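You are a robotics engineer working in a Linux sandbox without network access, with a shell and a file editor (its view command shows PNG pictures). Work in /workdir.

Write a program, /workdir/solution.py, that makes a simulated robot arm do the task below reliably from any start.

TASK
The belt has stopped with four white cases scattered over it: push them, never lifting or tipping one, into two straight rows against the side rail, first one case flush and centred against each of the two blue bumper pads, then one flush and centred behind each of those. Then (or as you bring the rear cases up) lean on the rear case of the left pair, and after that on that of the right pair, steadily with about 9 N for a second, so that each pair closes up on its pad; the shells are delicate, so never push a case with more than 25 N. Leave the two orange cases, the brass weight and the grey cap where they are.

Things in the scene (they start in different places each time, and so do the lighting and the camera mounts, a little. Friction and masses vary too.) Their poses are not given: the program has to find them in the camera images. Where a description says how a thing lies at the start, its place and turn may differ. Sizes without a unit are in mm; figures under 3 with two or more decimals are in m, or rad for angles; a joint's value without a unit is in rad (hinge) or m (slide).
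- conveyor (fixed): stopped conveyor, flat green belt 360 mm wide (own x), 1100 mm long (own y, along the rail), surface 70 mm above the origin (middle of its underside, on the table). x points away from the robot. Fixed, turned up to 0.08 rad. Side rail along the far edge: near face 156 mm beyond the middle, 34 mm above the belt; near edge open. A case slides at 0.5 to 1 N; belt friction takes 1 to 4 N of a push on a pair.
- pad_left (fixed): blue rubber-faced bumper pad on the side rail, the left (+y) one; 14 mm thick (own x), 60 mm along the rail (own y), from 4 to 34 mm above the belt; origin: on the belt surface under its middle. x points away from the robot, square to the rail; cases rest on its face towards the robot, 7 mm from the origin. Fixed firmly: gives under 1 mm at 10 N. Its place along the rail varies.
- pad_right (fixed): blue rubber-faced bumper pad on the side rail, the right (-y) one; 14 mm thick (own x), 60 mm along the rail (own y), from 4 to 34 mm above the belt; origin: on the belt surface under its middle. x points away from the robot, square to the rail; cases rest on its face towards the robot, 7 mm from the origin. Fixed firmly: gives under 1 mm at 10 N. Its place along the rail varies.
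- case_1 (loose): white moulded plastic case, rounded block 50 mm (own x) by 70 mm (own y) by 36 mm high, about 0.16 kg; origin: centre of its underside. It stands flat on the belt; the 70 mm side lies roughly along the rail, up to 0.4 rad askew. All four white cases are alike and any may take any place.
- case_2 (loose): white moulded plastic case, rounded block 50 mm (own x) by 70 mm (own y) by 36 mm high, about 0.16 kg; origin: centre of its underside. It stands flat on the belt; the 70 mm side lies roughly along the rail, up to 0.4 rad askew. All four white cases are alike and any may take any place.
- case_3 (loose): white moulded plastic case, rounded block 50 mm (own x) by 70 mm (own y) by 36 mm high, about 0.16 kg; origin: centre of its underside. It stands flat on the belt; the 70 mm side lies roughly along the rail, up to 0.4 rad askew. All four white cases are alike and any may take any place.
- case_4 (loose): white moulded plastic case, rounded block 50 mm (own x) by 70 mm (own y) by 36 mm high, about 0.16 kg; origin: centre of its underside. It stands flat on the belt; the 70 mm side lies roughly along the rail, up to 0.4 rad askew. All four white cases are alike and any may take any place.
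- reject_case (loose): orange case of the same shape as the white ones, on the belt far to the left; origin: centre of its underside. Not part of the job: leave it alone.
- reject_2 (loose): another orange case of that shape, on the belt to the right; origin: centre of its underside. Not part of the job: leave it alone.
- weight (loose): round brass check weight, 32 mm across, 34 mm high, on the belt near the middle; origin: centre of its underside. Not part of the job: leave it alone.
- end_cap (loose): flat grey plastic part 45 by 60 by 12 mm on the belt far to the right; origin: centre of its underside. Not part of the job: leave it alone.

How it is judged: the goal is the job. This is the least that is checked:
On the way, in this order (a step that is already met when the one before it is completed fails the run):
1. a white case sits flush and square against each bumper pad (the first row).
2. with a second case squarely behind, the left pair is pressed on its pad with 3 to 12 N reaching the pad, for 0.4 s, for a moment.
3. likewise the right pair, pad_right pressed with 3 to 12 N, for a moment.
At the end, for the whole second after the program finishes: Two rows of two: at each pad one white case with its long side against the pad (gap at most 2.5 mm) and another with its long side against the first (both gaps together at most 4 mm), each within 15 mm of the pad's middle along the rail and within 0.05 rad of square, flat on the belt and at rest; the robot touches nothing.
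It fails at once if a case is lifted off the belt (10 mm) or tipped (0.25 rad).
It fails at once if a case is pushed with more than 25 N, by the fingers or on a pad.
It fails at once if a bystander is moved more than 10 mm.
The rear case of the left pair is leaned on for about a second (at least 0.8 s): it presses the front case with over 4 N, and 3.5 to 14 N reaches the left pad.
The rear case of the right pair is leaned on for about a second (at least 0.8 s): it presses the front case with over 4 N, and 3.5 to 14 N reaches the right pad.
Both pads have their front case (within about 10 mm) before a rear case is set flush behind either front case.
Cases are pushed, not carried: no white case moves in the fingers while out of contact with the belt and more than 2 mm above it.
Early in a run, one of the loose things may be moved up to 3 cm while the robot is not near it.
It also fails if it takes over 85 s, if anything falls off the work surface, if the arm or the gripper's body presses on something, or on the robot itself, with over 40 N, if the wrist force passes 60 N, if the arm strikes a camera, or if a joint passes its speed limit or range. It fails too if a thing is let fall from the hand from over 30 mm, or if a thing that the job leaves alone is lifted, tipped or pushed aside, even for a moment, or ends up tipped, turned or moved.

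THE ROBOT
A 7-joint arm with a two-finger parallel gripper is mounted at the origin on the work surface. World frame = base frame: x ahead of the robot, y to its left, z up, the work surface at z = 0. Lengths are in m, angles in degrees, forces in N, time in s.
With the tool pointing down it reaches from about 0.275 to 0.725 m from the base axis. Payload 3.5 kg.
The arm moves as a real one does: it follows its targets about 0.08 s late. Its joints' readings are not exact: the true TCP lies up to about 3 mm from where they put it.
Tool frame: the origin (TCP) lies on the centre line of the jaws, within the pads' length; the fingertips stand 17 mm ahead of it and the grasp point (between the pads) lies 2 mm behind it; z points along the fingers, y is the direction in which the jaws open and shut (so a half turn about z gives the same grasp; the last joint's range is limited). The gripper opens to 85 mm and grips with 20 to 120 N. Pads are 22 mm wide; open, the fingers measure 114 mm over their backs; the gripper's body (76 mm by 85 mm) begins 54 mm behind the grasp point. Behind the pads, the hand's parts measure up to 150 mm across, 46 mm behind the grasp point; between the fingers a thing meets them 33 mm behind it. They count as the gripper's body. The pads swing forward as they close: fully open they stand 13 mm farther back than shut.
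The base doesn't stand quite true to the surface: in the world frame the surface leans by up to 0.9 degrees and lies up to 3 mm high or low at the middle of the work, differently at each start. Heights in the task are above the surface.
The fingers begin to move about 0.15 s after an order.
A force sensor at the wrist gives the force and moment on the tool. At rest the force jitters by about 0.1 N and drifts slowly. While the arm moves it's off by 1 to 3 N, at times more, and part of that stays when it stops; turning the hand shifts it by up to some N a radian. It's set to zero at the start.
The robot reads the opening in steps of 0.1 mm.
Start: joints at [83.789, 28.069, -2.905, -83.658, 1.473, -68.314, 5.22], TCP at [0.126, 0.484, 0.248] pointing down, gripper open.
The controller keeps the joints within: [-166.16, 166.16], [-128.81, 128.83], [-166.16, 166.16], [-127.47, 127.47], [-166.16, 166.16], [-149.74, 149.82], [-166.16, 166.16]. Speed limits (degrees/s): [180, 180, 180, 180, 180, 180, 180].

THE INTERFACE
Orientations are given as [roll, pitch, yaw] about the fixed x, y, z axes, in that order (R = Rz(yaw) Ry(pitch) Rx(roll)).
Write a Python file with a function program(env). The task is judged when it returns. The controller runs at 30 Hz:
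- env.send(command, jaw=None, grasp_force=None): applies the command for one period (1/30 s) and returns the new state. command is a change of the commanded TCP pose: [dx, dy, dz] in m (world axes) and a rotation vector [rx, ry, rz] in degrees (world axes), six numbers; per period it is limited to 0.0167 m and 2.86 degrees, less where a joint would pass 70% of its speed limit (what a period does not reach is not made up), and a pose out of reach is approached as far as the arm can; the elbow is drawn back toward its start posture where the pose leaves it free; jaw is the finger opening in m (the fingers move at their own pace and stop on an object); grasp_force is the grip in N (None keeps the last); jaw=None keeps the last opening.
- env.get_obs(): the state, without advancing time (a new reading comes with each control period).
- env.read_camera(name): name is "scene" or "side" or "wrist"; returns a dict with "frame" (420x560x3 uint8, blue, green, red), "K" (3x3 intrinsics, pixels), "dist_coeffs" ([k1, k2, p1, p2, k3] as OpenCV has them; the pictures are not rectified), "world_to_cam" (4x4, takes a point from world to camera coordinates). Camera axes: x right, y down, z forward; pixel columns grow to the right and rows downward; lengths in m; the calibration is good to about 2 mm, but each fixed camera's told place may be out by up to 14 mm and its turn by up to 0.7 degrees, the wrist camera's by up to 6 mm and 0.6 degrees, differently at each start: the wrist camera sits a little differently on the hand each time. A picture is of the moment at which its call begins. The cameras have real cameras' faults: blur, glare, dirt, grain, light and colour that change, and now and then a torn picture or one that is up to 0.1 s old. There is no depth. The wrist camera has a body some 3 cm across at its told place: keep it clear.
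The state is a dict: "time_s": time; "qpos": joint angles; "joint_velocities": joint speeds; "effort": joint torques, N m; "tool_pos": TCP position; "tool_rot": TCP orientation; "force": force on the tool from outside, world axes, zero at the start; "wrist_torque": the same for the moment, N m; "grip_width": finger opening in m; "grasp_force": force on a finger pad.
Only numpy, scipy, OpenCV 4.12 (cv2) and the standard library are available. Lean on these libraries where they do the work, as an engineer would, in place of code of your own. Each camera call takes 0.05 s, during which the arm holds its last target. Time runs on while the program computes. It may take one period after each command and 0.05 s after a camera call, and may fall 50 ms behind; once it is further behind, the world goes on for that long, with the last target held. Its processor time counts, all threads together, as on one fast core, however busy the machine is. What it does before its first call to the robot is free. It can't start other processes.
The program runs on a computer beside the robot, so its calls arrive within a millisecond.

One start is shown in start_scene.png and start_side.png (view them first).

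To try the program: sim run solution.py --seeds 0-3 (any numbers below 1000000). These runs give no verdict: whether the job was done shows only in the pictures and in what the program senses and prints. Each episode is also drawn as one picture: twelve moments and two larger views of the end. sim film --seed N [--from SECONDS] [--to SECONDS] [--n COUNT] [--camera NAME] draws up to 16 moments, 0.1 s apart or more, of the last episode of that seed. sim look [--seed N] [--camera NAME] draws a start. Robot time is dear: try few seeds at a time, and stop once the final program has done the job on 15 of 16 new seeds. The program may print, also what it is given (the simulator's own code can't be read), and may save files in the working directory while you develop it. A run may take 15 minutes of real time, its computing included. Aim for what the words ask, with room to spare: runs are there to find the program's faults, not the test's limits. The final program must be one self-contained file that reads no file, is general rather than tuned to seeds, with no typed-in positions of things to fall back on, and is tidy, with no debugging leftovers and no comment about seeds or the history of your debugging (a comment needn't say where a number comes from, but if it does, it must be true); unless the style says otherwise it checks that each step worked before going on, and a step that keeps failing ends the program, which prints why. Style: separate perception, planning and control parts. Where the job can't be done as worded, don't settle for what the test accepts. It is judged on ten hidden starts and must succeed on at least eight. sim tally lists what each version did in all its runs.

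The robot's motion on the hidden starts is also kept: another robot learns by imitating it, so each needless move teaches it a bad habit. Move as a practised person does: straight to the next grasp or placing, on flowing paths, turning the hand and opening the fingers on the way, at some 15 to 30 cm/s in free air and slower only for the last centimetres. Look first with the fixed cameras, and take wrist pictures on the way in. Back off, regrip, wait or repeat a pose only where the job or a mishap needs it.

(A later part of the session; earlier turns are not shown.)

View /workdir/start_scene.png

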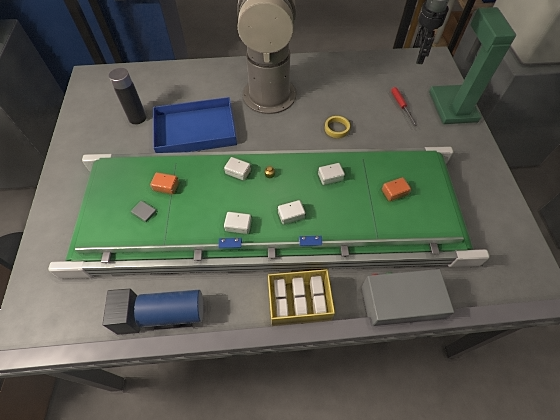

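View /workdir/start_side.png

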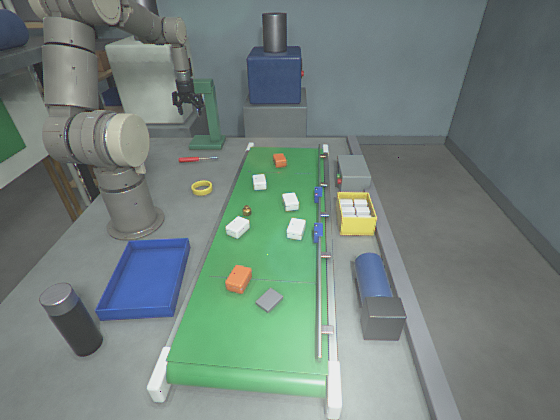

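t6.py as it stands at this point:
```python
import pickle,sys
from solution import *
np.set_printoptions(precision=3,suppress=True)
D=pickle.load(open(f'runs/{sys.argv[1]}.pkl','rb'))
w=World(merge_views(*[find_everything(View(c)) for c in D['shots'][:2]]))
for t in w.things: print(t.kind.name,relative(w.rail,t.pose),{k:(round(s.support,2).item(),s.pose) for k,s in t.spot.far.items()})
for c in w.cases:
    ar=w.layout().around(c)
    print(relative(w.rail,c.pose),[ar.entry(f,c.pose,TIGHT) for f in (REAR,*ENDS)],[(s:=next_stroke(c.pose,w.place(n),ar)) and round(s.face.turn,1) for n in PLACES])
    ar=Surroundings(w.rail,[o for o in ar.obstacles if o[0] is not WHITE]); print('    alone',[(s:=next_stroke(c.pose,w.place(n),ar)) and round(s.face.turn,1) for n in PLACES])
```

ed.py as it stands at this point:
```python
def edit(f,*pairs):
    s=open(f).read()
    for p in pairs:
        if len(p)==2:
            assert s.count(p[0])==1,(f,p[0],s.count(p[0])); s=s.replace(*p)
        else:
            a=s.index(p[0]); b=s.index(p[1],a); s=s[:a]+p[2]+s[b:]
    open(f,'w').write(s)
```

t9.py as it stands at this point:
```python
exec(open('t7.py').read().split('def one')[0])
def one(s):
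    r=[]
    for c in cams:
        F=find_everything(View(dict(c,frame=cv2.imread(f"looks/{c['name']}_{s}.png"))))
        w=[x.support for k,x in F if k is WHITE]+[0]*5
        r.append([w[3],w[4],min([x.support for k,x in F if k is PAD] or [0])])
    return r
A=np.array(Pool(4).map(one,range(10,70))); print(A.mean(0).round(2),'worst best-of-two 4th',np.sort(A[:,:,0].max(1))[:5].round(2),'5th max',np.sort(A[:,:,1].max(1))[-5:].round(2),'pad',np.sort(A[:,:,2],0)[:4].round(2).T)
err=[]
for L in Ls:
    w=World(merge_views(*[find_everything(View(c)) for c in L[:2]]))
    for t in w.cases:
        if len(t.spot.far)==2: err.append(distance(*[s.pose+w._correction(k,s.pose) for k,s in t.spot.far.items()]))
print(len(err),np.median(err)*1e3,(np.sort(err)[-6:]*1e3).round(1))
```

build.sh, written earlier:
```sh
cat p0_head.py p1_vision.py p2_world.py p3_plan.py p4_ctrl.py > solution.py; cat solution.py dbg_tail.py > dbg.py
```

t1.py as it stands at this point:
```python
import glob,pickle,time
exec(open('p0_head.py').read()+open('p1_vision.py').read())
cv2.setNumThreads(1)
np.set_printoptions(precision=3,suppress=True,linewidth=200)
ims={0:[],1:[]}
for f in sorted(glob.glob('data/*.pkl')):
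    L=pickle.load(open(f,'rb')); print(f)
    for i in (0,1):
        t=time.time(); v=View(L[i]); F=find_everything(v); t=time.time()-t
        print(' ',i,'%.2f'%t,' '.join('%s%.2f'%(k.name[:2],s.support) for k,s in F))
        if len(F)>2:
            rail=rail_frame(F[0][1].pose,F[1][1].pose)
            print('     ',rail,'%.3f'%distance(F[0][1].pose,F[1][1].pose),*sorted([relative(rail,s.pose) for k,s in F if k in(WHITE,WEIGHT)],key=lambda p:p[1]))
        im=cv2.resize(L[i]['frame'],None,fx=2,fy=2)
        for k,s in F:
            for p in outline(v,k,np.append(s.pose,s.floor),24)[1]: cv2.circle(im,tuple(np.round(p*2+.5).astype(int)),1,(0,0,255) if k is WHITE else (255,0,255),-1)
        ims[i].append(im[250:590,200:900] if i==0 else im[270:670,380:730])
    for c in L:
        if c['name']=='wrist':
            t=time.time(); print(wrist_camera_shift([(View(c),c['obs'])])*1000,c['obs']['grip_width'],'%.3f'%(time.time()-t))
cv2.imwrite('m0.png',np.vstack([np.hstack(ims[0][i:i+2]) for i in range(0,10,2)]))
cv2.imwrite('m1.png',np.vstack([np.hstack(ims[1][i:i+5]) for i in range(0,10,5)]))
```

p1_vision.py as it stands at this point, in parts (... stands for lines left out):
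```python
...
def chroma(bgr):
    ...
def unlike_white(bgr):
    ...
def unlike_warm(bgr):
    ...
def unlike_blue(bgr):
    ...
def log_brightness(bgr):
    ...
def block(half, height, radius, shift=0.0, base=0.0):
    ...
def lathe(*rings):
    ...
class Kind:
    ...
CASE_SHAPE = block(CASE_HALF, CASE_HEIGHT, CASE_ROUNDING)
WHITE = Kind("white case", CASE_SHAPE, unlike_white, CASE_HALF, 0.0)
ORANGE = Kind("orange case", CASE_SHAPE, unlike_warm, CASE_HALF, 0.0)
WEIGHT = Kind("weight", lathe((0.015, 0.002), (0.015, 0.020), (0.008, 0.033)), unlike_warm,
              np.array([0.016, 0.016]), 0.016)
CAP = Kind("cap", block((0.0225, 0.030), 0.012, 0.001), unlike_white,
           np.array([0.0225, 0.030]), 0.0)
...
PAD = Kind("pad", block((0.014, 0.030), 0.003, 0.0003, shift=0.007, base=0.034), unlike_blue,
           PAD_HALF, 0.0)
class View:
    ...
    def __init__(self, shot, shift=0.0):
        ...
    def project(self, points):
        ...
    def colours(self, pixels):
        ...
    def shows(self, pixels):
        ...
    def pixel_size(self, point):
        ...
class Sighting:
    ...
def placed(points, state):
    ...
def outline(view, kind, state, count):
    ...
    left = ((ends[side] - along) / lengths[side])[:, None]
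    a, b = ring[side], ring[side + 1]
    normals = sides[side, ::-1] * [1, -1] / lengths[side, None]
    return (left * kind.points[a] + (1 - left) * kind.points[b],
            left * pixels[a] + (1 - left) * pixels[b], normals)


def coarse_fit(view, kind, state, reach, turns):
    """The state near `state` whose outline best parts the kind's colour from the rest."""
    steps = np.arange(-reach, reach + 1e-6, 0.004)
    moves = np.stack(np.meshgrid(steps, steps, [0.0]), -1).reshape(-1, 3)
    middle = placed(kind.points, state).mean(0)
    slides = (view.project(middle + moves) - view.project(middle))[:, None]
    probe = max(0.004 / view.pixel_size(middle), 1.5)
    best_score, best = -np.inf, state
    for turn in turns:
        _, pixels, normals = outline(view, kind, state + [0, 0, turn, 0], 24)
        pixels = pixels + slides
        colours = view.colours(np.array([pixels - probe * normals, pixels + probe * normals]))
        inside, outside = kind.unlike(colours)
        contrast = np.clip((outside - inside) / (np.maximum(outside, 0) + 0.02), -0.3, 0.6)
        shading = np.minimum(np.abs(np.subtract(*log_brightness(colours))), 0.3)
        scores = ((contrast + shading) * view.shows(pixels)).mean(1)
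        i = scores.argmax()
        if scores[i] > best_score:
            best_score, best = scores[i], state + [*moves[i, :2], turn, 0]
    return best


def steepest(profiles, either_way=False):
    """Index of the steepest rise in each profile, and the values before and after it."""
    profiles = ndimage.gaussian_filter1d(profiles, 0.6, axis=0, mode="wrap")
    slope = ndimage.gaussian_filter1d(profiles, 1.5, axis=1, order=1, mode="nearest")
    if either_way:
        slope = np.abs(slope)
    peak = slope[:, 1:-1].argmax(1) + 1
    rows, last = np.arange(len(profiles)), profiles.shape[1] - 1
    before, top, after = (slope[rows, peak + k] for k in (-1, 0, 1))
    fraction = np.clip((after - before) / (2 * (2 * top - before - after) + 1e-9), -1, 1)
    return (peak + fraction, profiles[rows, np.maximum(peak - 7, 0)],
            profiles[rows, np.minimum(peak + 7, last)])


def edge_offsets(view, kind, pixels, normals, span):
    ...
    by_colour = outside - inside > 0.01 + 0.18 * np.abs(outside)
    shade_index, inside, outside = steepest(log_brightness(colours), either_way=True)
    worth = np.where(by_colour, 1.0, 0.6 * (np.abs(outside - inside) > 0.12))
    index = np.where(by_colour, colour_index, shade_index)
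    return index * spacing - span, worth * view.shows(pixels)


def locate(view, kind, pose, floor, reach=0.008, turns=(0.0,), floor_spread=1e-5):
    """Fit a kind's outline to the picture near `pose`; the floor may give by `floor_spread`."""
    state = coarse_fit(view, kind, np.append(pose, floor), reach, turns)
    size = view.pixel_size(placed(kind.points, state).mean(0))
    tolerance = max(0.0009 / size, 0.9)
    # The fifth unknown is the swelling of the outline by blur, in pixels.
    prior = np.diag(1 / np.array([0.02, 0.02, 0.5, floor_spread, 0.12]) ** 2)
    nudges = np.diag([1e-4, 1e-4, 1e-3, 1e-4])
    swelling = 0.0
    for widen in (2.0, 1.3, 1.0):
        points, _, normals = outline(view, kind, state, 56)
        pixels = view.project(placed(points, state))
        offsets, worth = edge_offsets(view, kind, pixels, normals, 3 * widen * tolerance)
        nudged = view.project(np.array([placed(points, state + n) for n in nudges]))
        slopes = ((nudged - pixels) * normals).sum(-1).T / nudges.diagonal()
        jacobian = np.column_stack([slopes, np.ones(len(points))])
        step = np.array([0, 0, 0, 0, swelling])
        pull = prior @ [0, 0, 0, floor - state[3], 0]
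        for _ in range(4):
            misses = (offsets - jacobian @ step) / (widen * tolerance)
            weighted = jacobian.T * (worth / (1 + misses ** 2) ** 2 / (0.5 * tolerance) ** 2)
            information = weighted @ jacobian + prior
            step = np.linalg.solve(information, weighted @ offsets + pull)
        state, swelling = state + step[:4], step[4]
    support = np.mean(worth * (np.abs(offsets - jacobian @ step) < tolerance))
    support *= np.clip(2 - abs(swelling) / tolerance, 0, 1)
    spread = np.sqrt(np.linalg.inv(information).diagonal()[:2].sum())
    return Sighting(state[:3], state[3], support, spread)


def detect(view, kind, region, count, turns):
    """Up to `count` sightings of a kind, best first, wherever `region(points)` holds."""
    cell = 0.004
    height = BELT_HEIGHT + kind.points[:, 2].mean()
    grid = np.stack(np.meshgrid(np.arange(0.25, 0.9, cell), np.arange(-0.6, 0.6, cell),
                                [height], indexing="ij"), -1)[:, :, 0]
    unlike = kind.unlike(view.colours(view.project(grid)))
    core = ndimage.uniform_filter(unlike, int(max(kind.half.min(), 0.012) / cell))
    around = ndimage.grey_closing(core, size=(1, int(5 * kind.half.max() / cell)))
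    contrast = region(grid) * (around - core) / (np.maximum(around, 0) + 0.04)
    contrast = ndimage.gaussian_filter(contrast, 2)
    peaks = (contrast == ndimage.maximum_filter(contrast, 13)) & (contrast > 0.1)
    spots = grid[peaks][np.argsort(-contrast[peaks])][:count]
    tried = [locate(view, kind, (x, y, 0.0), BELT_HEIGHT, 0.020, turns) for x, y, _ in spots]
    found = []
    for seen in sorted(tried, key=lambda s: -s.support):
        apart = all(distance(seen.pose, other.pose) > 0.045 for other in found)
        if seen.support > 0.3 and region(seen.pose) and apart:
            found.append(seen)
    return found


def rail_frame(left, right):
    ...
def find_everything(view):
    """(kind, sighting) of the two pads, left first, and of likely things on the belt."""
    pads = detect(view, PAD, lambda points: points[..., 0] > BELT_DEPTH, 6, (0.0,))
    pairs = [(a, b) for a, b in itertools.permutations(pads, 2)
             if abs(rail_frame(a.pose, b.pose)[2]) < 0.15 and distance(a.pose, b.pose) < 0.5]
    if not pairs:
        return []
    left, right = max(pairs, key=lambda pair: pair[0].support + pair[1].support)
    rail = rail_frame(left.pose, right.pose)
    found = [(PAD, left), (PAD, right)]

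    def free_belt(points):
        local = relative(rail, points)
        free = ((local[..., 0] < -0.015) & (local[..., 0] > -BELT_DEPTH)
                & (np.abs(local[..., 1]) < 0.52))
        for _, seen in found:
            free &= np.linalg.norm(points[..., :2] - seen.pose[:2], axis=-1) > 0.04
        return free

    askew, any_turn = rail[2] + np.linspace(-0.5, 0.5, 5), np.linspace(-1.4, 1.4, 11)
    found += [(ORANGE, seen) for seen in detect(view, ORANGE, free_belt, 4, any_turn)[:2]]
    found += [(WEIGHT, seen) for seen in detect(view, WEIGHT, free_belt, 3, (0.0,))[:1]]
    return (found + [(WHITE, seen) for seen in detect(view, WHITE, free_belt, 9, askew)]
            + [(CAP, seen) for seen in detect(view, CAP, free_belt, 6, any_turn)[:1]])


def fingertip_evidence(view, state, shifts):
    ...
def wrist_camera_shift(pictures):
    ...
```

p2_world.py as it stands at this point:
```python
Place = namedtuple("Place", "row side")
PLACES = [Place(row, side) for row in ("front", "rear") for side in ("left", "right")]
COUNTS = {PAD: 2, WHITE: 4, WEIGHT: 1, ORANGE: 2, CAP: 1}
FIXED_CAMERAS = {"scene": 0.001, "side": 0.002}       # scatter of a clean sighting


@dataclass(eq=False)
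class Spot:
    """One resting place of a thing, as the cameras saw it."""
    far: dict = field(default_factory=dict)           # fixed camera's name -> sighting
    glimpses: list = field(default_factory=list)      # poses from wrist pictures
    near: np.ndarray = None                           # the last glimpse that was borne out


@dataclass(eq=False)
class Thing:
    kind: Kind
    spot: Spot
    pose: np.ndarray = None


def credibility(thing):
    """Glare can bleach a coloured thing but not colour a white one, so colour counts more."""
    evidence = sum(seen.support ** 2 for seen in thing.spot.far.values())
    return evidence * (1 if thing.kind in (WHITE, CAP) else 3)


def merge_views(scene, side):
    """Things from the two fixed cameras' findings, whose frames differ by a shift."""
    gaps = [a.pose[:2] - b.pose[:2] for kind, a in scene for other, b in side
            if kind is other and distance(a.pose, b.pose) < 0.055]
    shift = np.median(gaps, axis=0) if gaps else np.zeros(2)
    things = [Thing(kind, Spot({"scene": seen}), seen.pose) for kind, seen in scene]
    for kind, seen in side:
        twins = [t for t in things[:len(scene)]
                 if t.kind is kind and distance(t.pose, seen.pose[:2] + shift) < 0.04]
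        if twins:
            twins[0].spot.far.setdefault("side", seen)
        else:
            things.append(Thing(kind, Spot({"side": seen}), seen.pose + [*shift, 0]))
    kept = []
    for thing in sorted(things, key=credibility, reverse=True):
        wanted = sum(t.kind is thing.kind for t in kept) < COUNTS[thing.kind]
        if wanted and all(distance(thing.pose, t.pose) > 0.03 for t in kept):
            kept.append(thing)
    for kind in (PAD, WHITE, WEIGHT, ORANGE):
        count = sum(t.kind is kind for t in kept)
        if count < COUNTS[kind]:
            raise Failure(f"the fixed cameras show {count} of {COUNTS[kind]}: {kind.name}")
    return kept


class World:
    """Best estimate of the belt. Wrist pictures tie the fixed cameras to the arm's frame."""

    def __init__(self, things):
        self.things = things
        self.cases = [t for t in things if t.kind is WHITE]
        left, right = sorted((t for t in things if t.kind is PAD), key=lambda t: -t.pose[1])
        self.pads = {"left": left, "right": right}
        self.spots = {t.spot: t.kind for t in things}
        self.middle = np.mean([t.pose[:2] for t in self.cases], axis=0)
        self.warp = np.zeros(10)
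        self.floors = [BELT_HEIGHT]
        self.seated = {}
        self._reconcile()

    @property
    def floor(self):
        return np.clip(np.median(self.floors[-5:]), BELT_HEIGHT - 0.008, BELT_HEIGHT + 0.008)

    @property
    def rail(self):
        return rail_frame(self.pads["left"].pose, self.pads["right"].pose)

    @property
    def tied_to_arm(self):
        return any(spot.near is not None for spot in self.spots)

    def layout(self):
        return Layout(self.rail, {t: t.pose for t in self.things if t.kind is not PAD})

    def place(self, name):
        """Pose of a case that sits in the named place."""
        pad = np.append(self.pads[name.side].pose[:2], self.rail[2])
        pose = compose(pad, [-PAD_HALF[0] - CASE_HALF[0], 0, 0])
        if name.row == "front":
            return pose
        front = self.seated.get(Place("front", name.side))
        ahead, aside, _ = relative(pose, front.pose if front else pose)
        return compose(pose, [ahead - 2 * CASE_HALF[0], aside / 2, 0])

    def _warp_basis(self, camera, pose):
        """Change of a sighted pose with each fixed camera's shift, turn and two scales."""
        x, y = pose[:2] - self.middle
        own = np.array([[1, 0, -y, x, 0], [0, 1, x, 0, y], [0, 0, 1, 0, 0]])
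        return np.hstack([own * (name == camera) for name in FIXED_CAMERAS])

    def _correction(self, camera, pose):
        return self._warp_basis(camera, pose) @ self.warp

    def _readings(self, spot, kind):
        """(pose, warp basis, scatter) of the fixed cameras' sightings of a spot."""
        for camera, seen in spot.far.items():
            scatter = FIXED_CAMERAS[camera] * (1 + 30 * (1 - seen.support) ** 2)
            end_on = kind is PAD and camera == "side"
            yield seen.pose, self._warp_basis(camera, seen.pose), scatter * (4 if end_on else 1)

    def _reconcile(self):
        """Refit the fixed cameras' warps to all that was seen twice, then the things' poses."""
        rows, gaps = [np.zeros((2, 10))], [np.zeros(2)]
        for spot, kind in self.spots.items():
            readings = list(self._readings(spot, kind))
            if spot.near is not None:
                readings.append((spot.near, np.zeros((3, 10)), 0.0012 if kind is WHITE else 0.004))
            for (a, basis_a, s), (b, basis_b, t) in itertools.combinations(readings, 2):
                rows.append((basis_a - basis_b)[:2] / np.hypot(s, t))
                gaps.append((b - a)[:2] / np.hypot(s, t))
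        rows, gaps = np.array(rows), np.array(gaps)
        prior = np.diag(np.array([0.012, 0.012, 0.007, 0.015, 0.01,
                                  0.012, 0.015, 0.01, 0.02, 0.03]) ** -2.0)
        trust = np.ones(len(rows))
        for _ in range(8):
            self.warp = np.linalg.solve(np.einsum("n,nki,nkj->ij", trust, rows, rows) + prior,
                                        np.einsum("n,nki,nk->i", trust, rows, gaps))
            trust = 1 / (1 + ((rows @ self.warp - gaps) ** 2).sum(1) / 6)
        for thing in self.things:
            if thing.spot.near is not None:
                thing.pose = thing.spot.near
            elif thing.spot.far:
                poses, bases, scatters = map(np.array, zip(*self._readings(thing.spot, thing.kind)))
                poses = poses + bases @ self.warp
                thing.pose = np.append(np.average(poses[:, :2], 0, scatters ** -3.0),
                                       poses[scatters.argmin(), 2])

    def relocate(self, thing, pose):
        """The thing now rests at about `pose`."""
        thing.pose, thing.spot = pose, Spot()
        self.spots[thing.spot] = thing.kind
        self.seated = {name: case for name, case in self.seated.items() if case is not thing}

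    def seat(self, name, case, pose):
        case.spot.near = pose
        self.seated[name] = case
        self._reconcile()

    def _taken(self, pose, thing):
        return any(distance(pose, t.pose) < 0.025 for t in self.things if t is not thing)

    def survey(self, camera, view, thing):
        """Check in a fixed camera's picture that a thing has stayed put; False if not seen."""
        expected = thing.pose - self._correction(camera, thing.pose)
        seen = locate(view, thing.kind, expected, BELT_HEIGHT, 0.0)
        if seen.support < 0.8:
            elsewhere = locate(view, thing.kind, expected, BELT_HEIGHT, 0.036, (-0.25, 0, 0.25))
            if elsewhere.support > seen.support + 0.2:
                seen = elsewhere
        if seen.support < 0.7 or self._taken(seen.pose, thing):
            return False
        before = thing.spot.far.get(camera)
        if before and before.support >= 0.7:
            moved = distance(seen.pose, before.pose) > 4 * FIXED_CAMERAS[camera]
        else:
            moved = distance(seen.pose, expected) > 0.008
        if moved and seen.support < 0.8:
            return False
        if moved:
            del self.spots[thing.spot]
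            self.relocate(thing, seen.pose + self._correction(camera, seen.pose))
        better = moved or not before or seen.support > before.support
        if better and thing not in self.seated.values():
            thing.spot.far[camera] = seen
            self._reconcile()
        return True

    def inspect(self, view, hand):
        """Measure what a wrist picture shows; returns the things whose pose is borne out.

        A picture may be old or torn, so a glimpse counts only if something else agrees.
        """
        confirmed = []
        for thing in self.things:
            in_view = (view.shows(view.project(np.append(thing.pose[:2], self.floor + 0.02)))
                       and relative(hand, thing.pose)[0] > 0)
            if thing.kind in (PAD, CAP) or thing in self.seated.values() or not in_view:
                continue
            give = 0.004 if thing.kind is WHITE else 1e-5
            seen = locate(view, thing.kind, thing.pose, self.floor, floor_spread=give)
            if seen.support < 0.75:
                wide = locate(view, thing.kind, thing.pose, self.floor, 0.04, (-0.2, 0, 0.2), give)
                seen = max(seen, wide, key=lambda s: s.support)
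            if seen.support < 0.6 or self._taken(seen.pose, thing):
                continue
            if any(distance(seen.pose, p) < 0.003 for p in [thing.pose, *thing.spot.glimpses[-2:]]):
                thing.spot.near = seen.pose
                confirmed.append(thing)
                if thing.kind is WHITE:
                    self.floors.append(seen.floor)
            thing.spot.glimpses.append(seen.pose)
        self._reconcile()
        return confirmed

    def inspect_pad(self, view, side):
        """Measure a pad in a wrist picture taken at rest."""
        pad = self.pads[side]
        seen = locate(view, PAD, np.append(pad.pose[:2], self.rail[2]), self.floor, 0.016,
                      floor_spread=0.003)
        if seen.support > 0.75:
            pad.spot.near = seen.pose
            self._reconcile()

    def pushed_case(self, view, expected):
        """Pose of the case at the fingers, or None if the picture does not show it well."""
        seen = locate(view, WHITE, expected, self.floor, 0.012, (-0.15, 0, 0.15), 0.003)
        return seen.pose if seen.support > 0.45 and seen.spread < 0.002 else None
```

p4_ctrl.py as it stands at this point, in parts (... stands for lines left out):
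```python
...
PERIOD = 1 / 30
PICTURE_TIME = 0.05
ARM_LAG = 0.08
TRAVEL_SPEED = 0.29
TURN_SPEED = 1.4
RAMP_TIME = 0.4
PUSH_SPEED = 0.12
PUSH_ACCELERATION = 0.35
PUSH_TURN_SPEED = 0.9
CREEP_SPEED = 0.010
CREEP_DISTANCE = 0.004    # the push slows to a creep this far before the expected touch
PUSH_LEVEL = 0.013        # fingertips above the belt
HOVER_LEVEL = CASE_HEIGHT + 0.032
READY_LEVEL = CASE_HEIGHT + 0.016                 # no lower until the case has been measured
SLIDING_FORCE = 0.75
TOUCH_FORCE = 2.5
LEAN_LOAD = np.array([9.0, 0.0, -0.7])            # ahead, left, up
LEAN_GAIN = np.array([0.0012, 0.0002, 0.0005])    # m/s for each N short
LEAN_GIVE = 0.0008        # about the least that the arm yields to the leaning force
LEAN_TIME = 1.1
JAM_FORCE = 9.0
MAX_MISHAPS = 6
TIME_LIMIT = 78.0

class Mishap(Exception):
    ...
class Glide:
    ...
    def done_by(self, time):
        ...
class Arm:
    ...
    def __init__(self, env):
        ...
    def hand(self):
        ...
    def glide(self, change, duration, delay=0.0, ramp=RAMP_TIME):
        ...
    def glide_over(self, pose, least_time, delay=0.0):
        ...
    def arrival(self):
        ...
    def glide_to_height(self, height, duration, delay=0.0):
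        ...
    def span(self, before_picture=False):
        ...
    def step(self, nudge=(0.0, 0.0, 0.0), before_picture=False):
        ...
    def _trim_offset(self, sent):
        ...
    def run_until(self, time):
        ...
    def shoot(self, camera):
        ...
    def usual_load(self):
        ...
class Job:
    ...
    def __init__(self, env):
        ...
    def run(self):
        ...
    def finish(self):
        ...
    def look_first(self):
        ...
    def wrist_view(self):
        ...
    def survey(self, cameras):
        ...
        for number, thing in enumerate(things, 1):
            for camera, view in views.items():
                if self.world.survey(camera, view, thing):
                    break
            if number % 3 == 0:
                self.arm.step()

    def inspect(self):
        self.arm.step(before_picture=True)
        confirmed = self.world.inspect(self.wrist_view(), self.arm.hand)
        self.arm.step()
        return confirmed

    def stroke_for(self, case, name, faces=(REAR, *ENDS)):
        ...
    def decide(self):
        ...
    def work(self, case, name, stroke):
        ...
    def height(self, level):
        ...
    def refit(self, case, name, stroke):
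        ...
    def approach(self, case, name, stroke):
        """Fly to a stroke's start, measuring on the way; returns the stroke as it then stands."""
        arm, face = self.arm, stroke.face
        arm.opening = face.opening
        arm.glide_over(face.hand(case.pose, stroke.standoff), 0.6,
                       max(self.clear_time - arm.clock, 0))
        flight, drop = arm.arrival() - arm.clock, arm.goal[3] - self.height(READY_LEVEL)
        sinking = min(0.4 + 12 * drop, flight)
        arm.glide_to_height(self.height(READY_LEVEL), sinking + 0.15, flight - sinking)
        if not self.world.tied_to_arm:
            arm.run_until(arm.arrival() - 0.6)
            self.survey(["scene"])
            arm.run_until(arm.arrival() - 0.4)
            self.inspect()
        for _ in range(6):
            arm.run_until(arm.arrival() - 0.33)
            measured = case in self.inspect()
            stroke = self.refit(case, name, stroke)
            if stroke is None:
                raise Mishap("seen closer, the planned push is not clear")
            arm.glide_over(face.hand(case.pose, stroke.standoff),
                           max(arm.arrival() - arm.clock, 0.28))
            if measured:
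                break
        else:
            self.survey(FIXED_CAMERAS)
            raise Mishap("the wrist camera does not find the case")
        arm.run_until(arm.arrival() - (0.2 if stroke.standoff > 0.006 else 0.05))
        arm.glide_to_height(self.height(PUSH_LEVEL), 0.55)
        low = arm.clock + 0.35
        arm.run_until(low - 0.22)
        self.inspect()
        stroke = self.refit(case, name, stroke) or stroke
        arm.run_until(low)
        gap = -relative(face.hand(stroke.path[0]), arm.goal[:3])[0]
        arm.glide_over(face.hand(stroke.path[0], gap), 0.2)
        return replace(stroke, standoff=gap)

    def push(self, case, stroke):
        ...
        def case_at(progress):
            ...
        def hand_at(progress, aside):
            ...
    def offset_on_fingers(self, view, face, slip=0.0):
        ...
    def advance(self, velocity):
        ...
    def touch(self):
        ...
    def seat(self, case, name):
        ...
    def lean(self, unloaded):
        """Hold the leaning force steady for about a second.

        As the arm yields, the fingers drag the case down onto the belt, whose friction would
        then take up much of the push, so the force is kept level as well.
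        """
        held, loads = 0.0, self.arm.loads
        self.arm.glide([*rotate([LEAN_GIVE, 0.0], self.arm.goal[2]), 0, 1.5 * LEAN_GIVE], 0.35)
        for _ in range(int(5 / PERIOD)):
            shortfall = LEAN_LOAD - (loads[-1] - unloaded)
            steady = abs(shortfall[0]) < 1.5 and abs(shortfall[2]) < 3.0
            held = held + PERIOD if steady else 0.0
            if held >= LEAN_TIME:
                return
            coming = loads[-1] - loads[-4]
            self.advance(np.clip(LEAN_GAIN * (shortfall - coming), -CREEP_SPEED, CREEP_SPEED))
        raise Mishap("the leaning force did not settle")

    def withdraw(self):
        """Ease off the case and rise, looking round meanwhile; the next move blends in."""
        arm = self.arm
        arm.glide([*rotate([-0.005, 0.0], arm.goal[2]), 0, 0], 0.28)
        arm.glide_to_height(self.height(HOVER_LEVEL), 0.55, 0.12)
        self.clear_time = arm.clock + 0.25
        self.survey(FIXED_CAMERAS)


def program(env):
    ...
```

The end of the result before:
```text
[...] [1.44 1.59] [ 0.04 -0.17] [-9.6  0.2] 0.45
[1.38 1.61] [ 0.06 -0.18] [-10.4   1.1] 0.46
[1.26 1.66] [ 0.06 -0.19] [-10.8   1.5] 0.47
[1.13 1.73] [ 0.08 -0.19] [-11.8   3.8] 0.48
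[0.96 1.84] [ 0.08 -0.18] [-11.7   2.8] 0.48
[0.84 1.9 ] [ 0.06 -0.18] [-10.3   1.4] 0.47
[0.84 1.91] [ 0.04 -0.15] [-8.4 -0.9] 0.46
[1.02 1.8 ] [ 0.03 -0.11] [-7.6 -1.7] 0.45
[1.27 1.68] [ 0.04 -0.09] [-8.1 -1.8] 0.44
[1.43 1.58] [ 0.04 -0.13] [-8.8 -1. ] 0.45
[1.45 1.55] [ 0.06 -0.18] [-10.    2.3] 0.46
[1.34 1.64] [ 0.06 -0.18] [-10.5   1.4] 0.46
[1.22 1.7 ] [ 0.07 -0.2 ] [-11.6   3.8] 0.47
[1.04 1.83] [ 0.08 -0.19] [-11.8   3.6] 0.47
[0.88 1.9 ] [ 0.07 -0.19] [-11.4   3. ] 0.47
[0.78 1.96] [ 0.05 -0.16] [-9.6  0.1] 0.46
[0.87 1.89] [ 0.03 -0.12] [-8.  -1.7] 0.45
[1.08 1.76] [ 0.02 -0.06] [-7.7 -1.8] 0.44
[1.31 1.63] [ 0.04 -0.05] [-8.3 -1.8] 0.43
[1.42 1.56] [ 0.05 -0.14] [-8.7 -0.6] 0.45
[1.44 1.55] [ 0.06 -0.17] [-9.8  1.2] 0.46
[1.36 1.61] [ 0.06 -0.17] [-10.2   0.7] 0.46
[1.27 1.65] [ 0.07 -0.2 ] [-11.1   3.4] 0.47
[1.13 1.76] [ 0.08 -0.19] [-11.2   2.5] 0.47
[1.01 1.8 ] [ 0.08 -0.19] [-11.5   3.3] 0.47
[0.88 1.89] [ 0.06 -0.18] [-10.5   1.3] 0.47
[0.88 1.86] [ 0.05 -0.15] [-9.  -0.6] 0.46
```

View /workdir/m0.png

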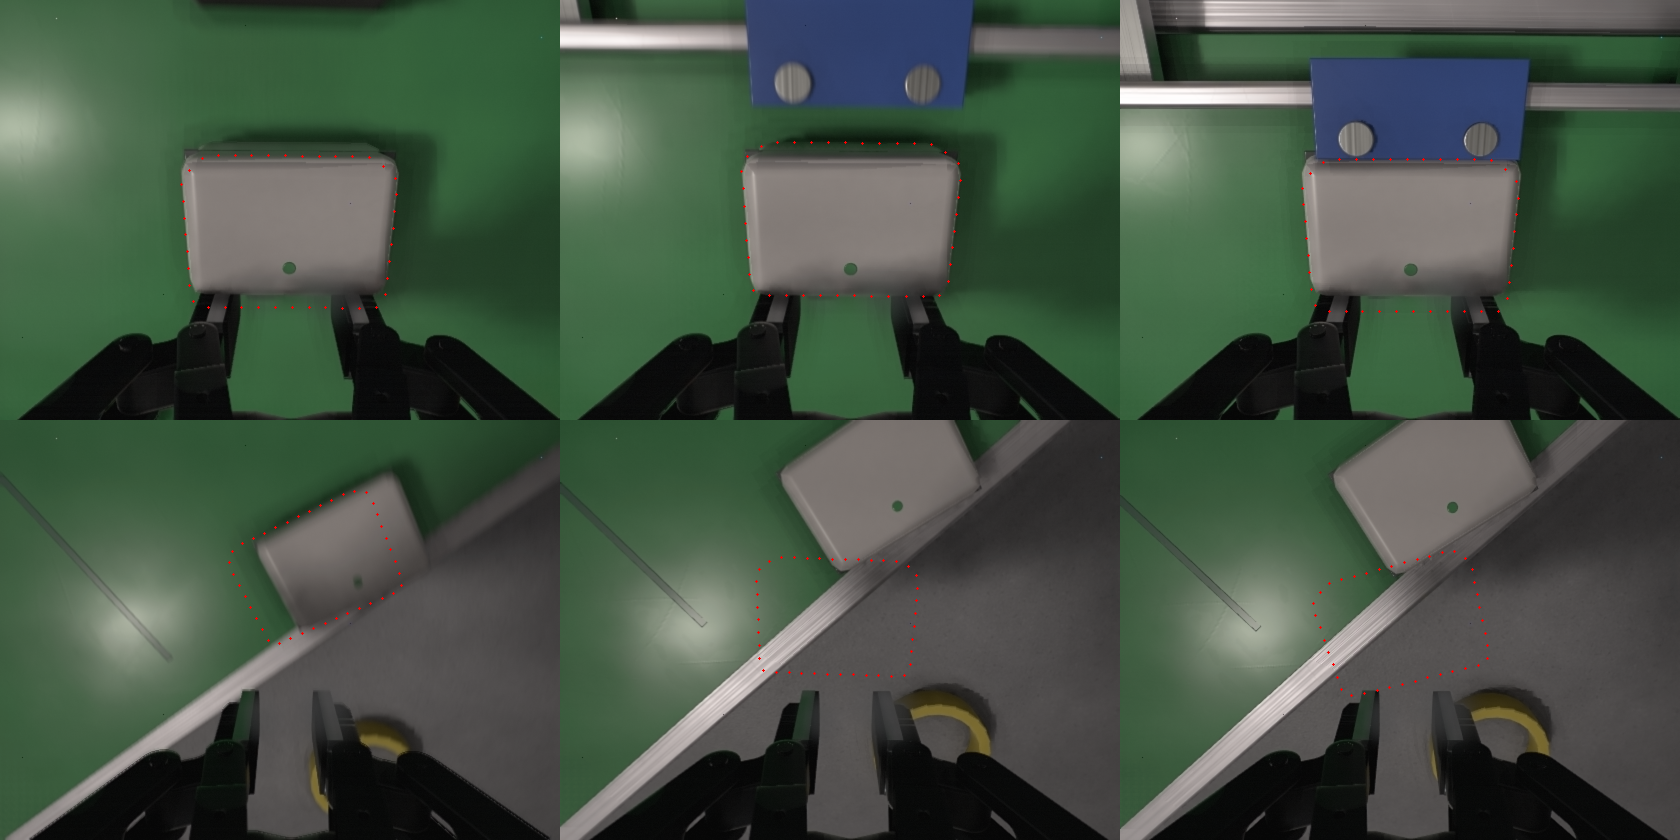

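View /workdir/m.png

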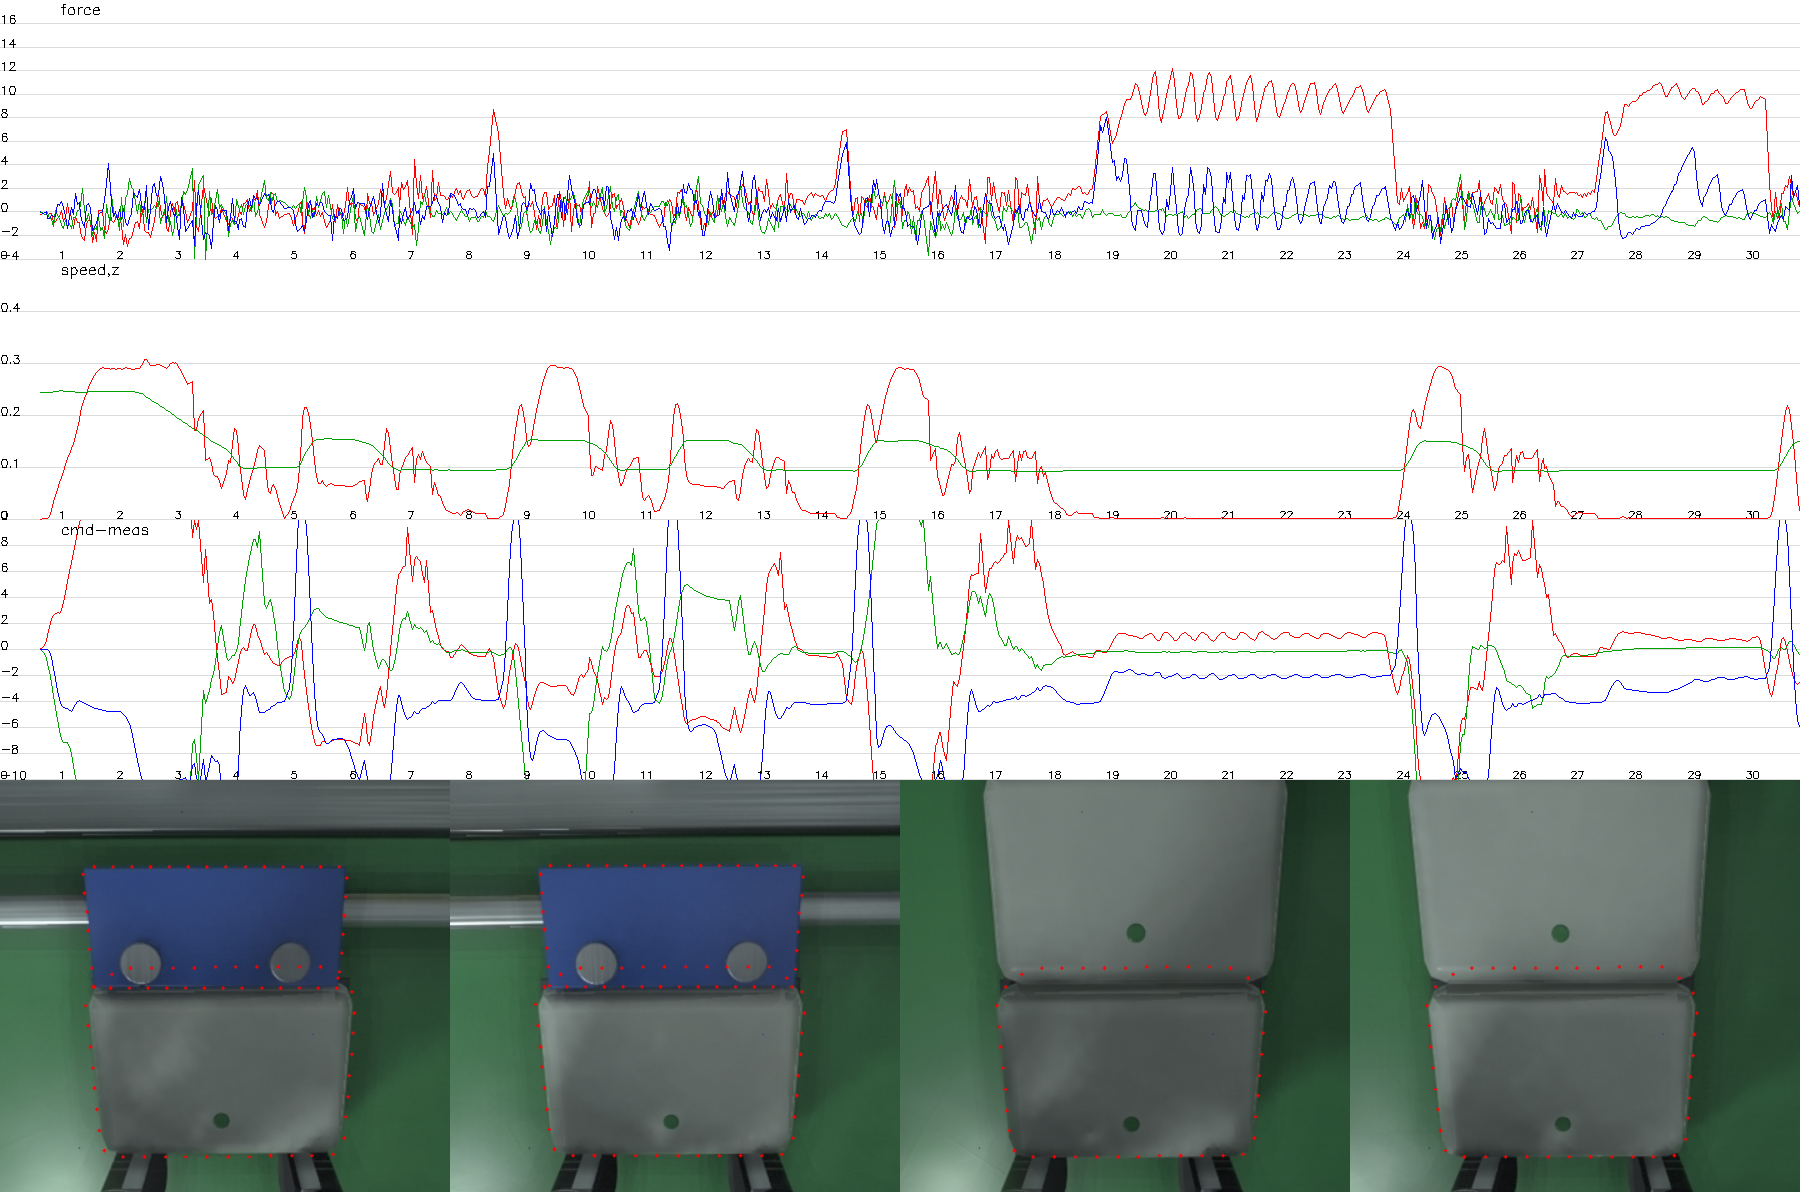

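```bash
cd /workdir; export OMP_NUM_THREADS=1; python3 t6.py 2083 | grep white; python3 - <<'E'
from ed import edit
edit('p1_vision.py',
("def coarse_fit(","    steps = np.arange(-reach",'''def rough_fits(view, kind, state, reach, turns):
    """States near `state` whose outline parts the kind's colour from the rest, best first."""
'''),
("    best_score, best = -np.inf, state\n","    scores = []\n"),
("        scores = ((contrast + shading)","def steepest",'''        scores.append(((contrast + shading) * view.shows(pixels)).mean(1))
    scores = np.array(scores)
    highest = ndimage.maximum_filter(scores.reshape(len(turns), len(steps), -1), (1, 3, 3))
    peaks = sorted(zip(*np.nonzero(scores == highest.reshape(scores.shape))),
                   key=lambda peak: -scores[peak])
    return [state + [*moves[move, :2], turns[turn], 0] for turn, move in peaks]


'''),
("def locate(","    size = view.pixel",'''def refine(view, kind, state, floor_spread):
    """Pull an outline onto the picture's edges; the floor may give by about `floor_spread`."""
    floor = state[3]
'''),
("def detect(",'''def locate(view, kind, pose, floor, reach, turns=(0.0,), floor_spread=1e-5):
    """Best fit of a kind's outline at `pose` or, failing that, within `reach` of it."""
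    state = np.append(pose, floor)
    best = refine(view, kind, state, floor_spread)
    if best.support < 0.85:
        for start in rough_fits(view, kind, state, reach, turns)[:4]:
            seen = refine(view, kind, start, floor_spread)
            if seen.support > best.support + 0.03:
                best = seen
            if not 0.25 < best.support < 0.85:
                break
    return best


def detect('''),
('''    return (found + [(WHITE, seen) for seen in detect(view, WHITE, free_belt, 9, askew)]
''','''    whites = detect(view, WHITE, free_belt, 9, askew)
    return (found + [(WHITE, seen) for seen in whites if abs(seen.pose[2] - rail[2]) < 0.7]
'''))
edit('p2_world.py',
("        seen = locate(view, thing.kind, expected, BELT_HEIGHT, 0.0)","        if seen.support < 0.7 or","        seen = locate(view, thing.kind, expected, BELT_HEIGHT, 0.036, (-0.3, 0, 0.3))\n"),
("            give = 0.004","            if seen.support < 0.6 or",'''            if thing is target:
                turns = self.rail[2] - thing.pose[2] + np.linspace(-0.6, 0.6, 7)
                seen = locate(view, WHITE, thing.pose, self.floor, 0.048, turns, 0.004)
            else:
                seen = locate(view, thing.kind, thing.pose, self.floor, 0.036)
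'''),
("def inspect(self, view, hand):","def inspect(self, view, hand, target):"),
("returns the things whose pose is borne out.","returns whether the target's pose is borne out."),
("        confirmed = []\n","        confirmed = False\n"),
("""                confirmed.append(thing)
                if thing.kind is WHITE:
""","""                if thing is target:
                    confirmed = True
"""),
("if seen.support < 0.6 or self._taken","if seen.support < (0.55 if thing is target else 0.7) or self._taken"))
edit('p4_ctrl.py',("def inspect(self):","def inspect(self, case):"),("self.wrist_view(), self.arm.hand)","self.wrist_view(), self.arm.hand, case)"),
("case in self.inspect()","self.inspect(case)"),("            self.inspect()\n","            self.inspect(case)\n"),("        self.inspect()\n","        self.inspect(case)\n"),
("""            self.survey(FIXED_CAMERAS)
            raise""","""            arm.glide_to_height(self.height(HOVER_LEVEL + 0.06), 0.7)
            self.finish()
            self.inspect(case)
            self.inspect(case)
            self.survey(FIXED_CAMERAS)
            raise"""),
("[0.0012, 0.0002, 0.0005]","[0.0006, 0.0001, 0.0003]"),("            coming = loads[-1] - loads[-4]\n",""),("LEAN_GAIN * (shortfall - coming)","LEAN_GAIN * shortfall"),
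("1.5 * LEAN_GIVE], 0.35","1.7 * LEAN_GIVE], 0.35"))
E
sh build.sh; time python3 t9.py;  python3 t6.py 2083 | grep white; sim run dbg.py --seeds 32;  sim run dbg.py --seeds 18 ; python3 an.py 2083
```

View /workdir/m.png

```text
white case [-0.099  0.122 -0.055] {'scene': (1.0, array([ 0.564,  0.131, -0.086])), 'side': (1.0, array([ 0.58 ,  0.161, -0.086]))}
white case [-0.24  -0.096 -0.15 ] {'scene': (1.0, array([ 0.417, -0.082, -0.181])), 'side': (0.78, array([ 0.433, -0.057, -0.144]))}
white case [-0.147 -0.172 -0.209] {'scene': (1.0, array([ 0.507, -0.16 , -0.24 ])), 'side': (0.71, array([ 0.523, -0.137, -0.22 ]))}
white case [-0.319  0.213  0.836] {'side': (0.41, array([0.363, 0.261, 0.808]))}
[[0.88 0.39 1.  ]
 [0.91 0.45 0.91]] worst best-of-two 4th [0.75 0.75 0.8  0.84 0.86] 5th max [0.57 0.61 0.65 0.66 0.66] pad [[0.93 0.95 0.96 0.96]
 [0.61 0.76 0.82 0.84]]
39 1.4867754433844247 [ 2.8  3.   3.2  3.4  3.6 18.9]
white case [-0.099  0.122 -0.057] {'scene': (1.0, array([ 0.564,  0.131, -0.088])), 'side': (1.0, array([ 0.58 ,  0.161, -0.085]))}
white case [-0.24  -0.096 -0.148] {'scene': (1.0, array([ 0.417, -0.082, -0.179])), 'side': (0.78, array([ 0.433, -0.057, -0.142]))}
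white case [-0.148 -0.172 -0.208] {'scene': (1.0, array([ 0.507, -0.16 , -0.238])), 'side': (0.71, array([ 0.523, -0.137, -0.219]))}
white case [-0.302  0.182 -0.187] {'scene': (0.72, array([ 0.364,  0.198, -0.218])), 'side': (0.67, array([ 0.375,  0.225, -0.063]))}
seed 32: ran (26.87 s, 0.55 s of it while the program computed)
  peaks (forces smoothed over 0.04 s; joint_speed as a share of its limit): {'wrist_N': 10.14, 'joint_speed': 0.5}
  printed:
    shift [-1.1, 2.8, -4.8] t 0.5167
    3.5 push face 0.0 len 69 gap 10.3 floor 70.6 room [7, 99] [99, 99] [[0, 0, -10], [0, 1, -9]]
        creep steps 10 zero [ 0.1 -0.2 -0.2]    seated front left [0.0, 1.4, -10.8] [0, 2, -3]
    7.4 push face 1.6 len 56 gap 9.9 floor 70.2 room [10, 23] [47, 23] [[1, -1, -8], [1, -1, -7]]
    10.1 push face 0.0 len 104 gap 9.9 floor 69.7 room [7, 18] [40, 17] [[0, -1, -5], [0, -1, -5], [0, -1, -5]]
        creep steps 13 zero [-0.  -0.2  0.1]    seated front right [0.0, 1.3, -1.1] [0, -1, -8]
    14.6 push face 0.0 len 230 gap 11.6 floor 69.1 room [11, 99] [99, 81] [[0, 0, -10], [0, 1, -8], [0, 2, -6], [0, 2, -7], [0, 4, -6]]
        creep steps 17 zero [0.4 0.1 0.3] lean 1.4s peak 9.4 mean [ 8.6 -0.2  0.3] sd [0.5 0.1 0.8] upmax 1.5    seated rear left [-0.1, 0.5, -7.9] [0, 4, -8]
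    21.0 push face 0.0 len 155 gap 9.2 floor 68.7 room [7, 71] [25, 27] [[0, -1, -6], [0, -1, -7], [0, -1, -6]]
        creep steps 17 zero [ 0.2 -0.3  0.1] lean 1.4s peak 9.8 mean [8.8 0.1 0.6] sd [0.6 0.1 0.2] upmax 1.0    seated rear right [-0.1, 0.0, -9.9] [0, -1, -10]
    Done: both pairs are closed up on their pads.
    log 2083 t 25.4917 pics 47
seed 32 drawn, picture: /workdir/pics/film_21_32.png
1 run
seed 18: ran (23.53 s, 0.55 s of it while the program computed)
  peaks (forces smoothed over 0.04 s; joint_speed as a share of its limit): {'wrist_N': 9.53, 'joint_speed': 0.29}
  printed:
    shift [0.7, 6.9, -5.3] t 0.65
    3.8 push face 0.0 len 92 gap 10.0 floor 69.8 room [8, 29] [51, 27] [[0, 0, -3], [0, -1, -3]]
        creep steps 17 zero [-0.8  0.2 -0.2]    seated front left [0.1, -2.1, -1.9] [0, -2, -2]
    7.2 push face 0.0 len 54 gap 10.3 floor 69.6 room [9, 47] [99, 46] [[0, 0, -4], [0, 2, -5]]
        creep steps 17 zero [-1.  -0.  -0.2]    seated front right [0.1, 1.8, -4.1] [0, 3, -3]
    11.4 push face 0.0 len 226 gap 10.1 floor 69.0 room [8, 99] [99, 62] [[0, 0, -2], [0, 1, -4], [0, 1, -4], [0, 2, -5], [0, 3, -5]]
        creep steps 16 zero [-0.9  0.1  0.2] lean 1.4s peak 9.2 mean [8.6 0.5 0.6] sd [0.5 0.1 0.5] upmax 1.6    seated rear left [-0.1, 0.3, -5.8] [0, 3, -5]
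    17.8 push face 0.0 len 142 gap 10.1 floor 67.0 room [8, 99] [99, 99] [[0, -1, -3], [0, -2, -1], [0, -3, -5]]
        creep steps 16 zero [-1.1  0.   0.3] lean 1.4s peak 9.7 mean [ 8.7 -0.4  0.4] sd [0.7 0.1 0.3] upmax 0.8    seated rear right [-0.0, -0.8, 2.7] [0, -4, 3]
    Done: both pairs are closed up on their pads.
    log 57522 t 22.2333 pics 39
seed 18 drawn, picture: /workdir/pics/film_22_18.png
1 run

real	0m21.642s
user	0m56.828s
sys	0m0.969s
```

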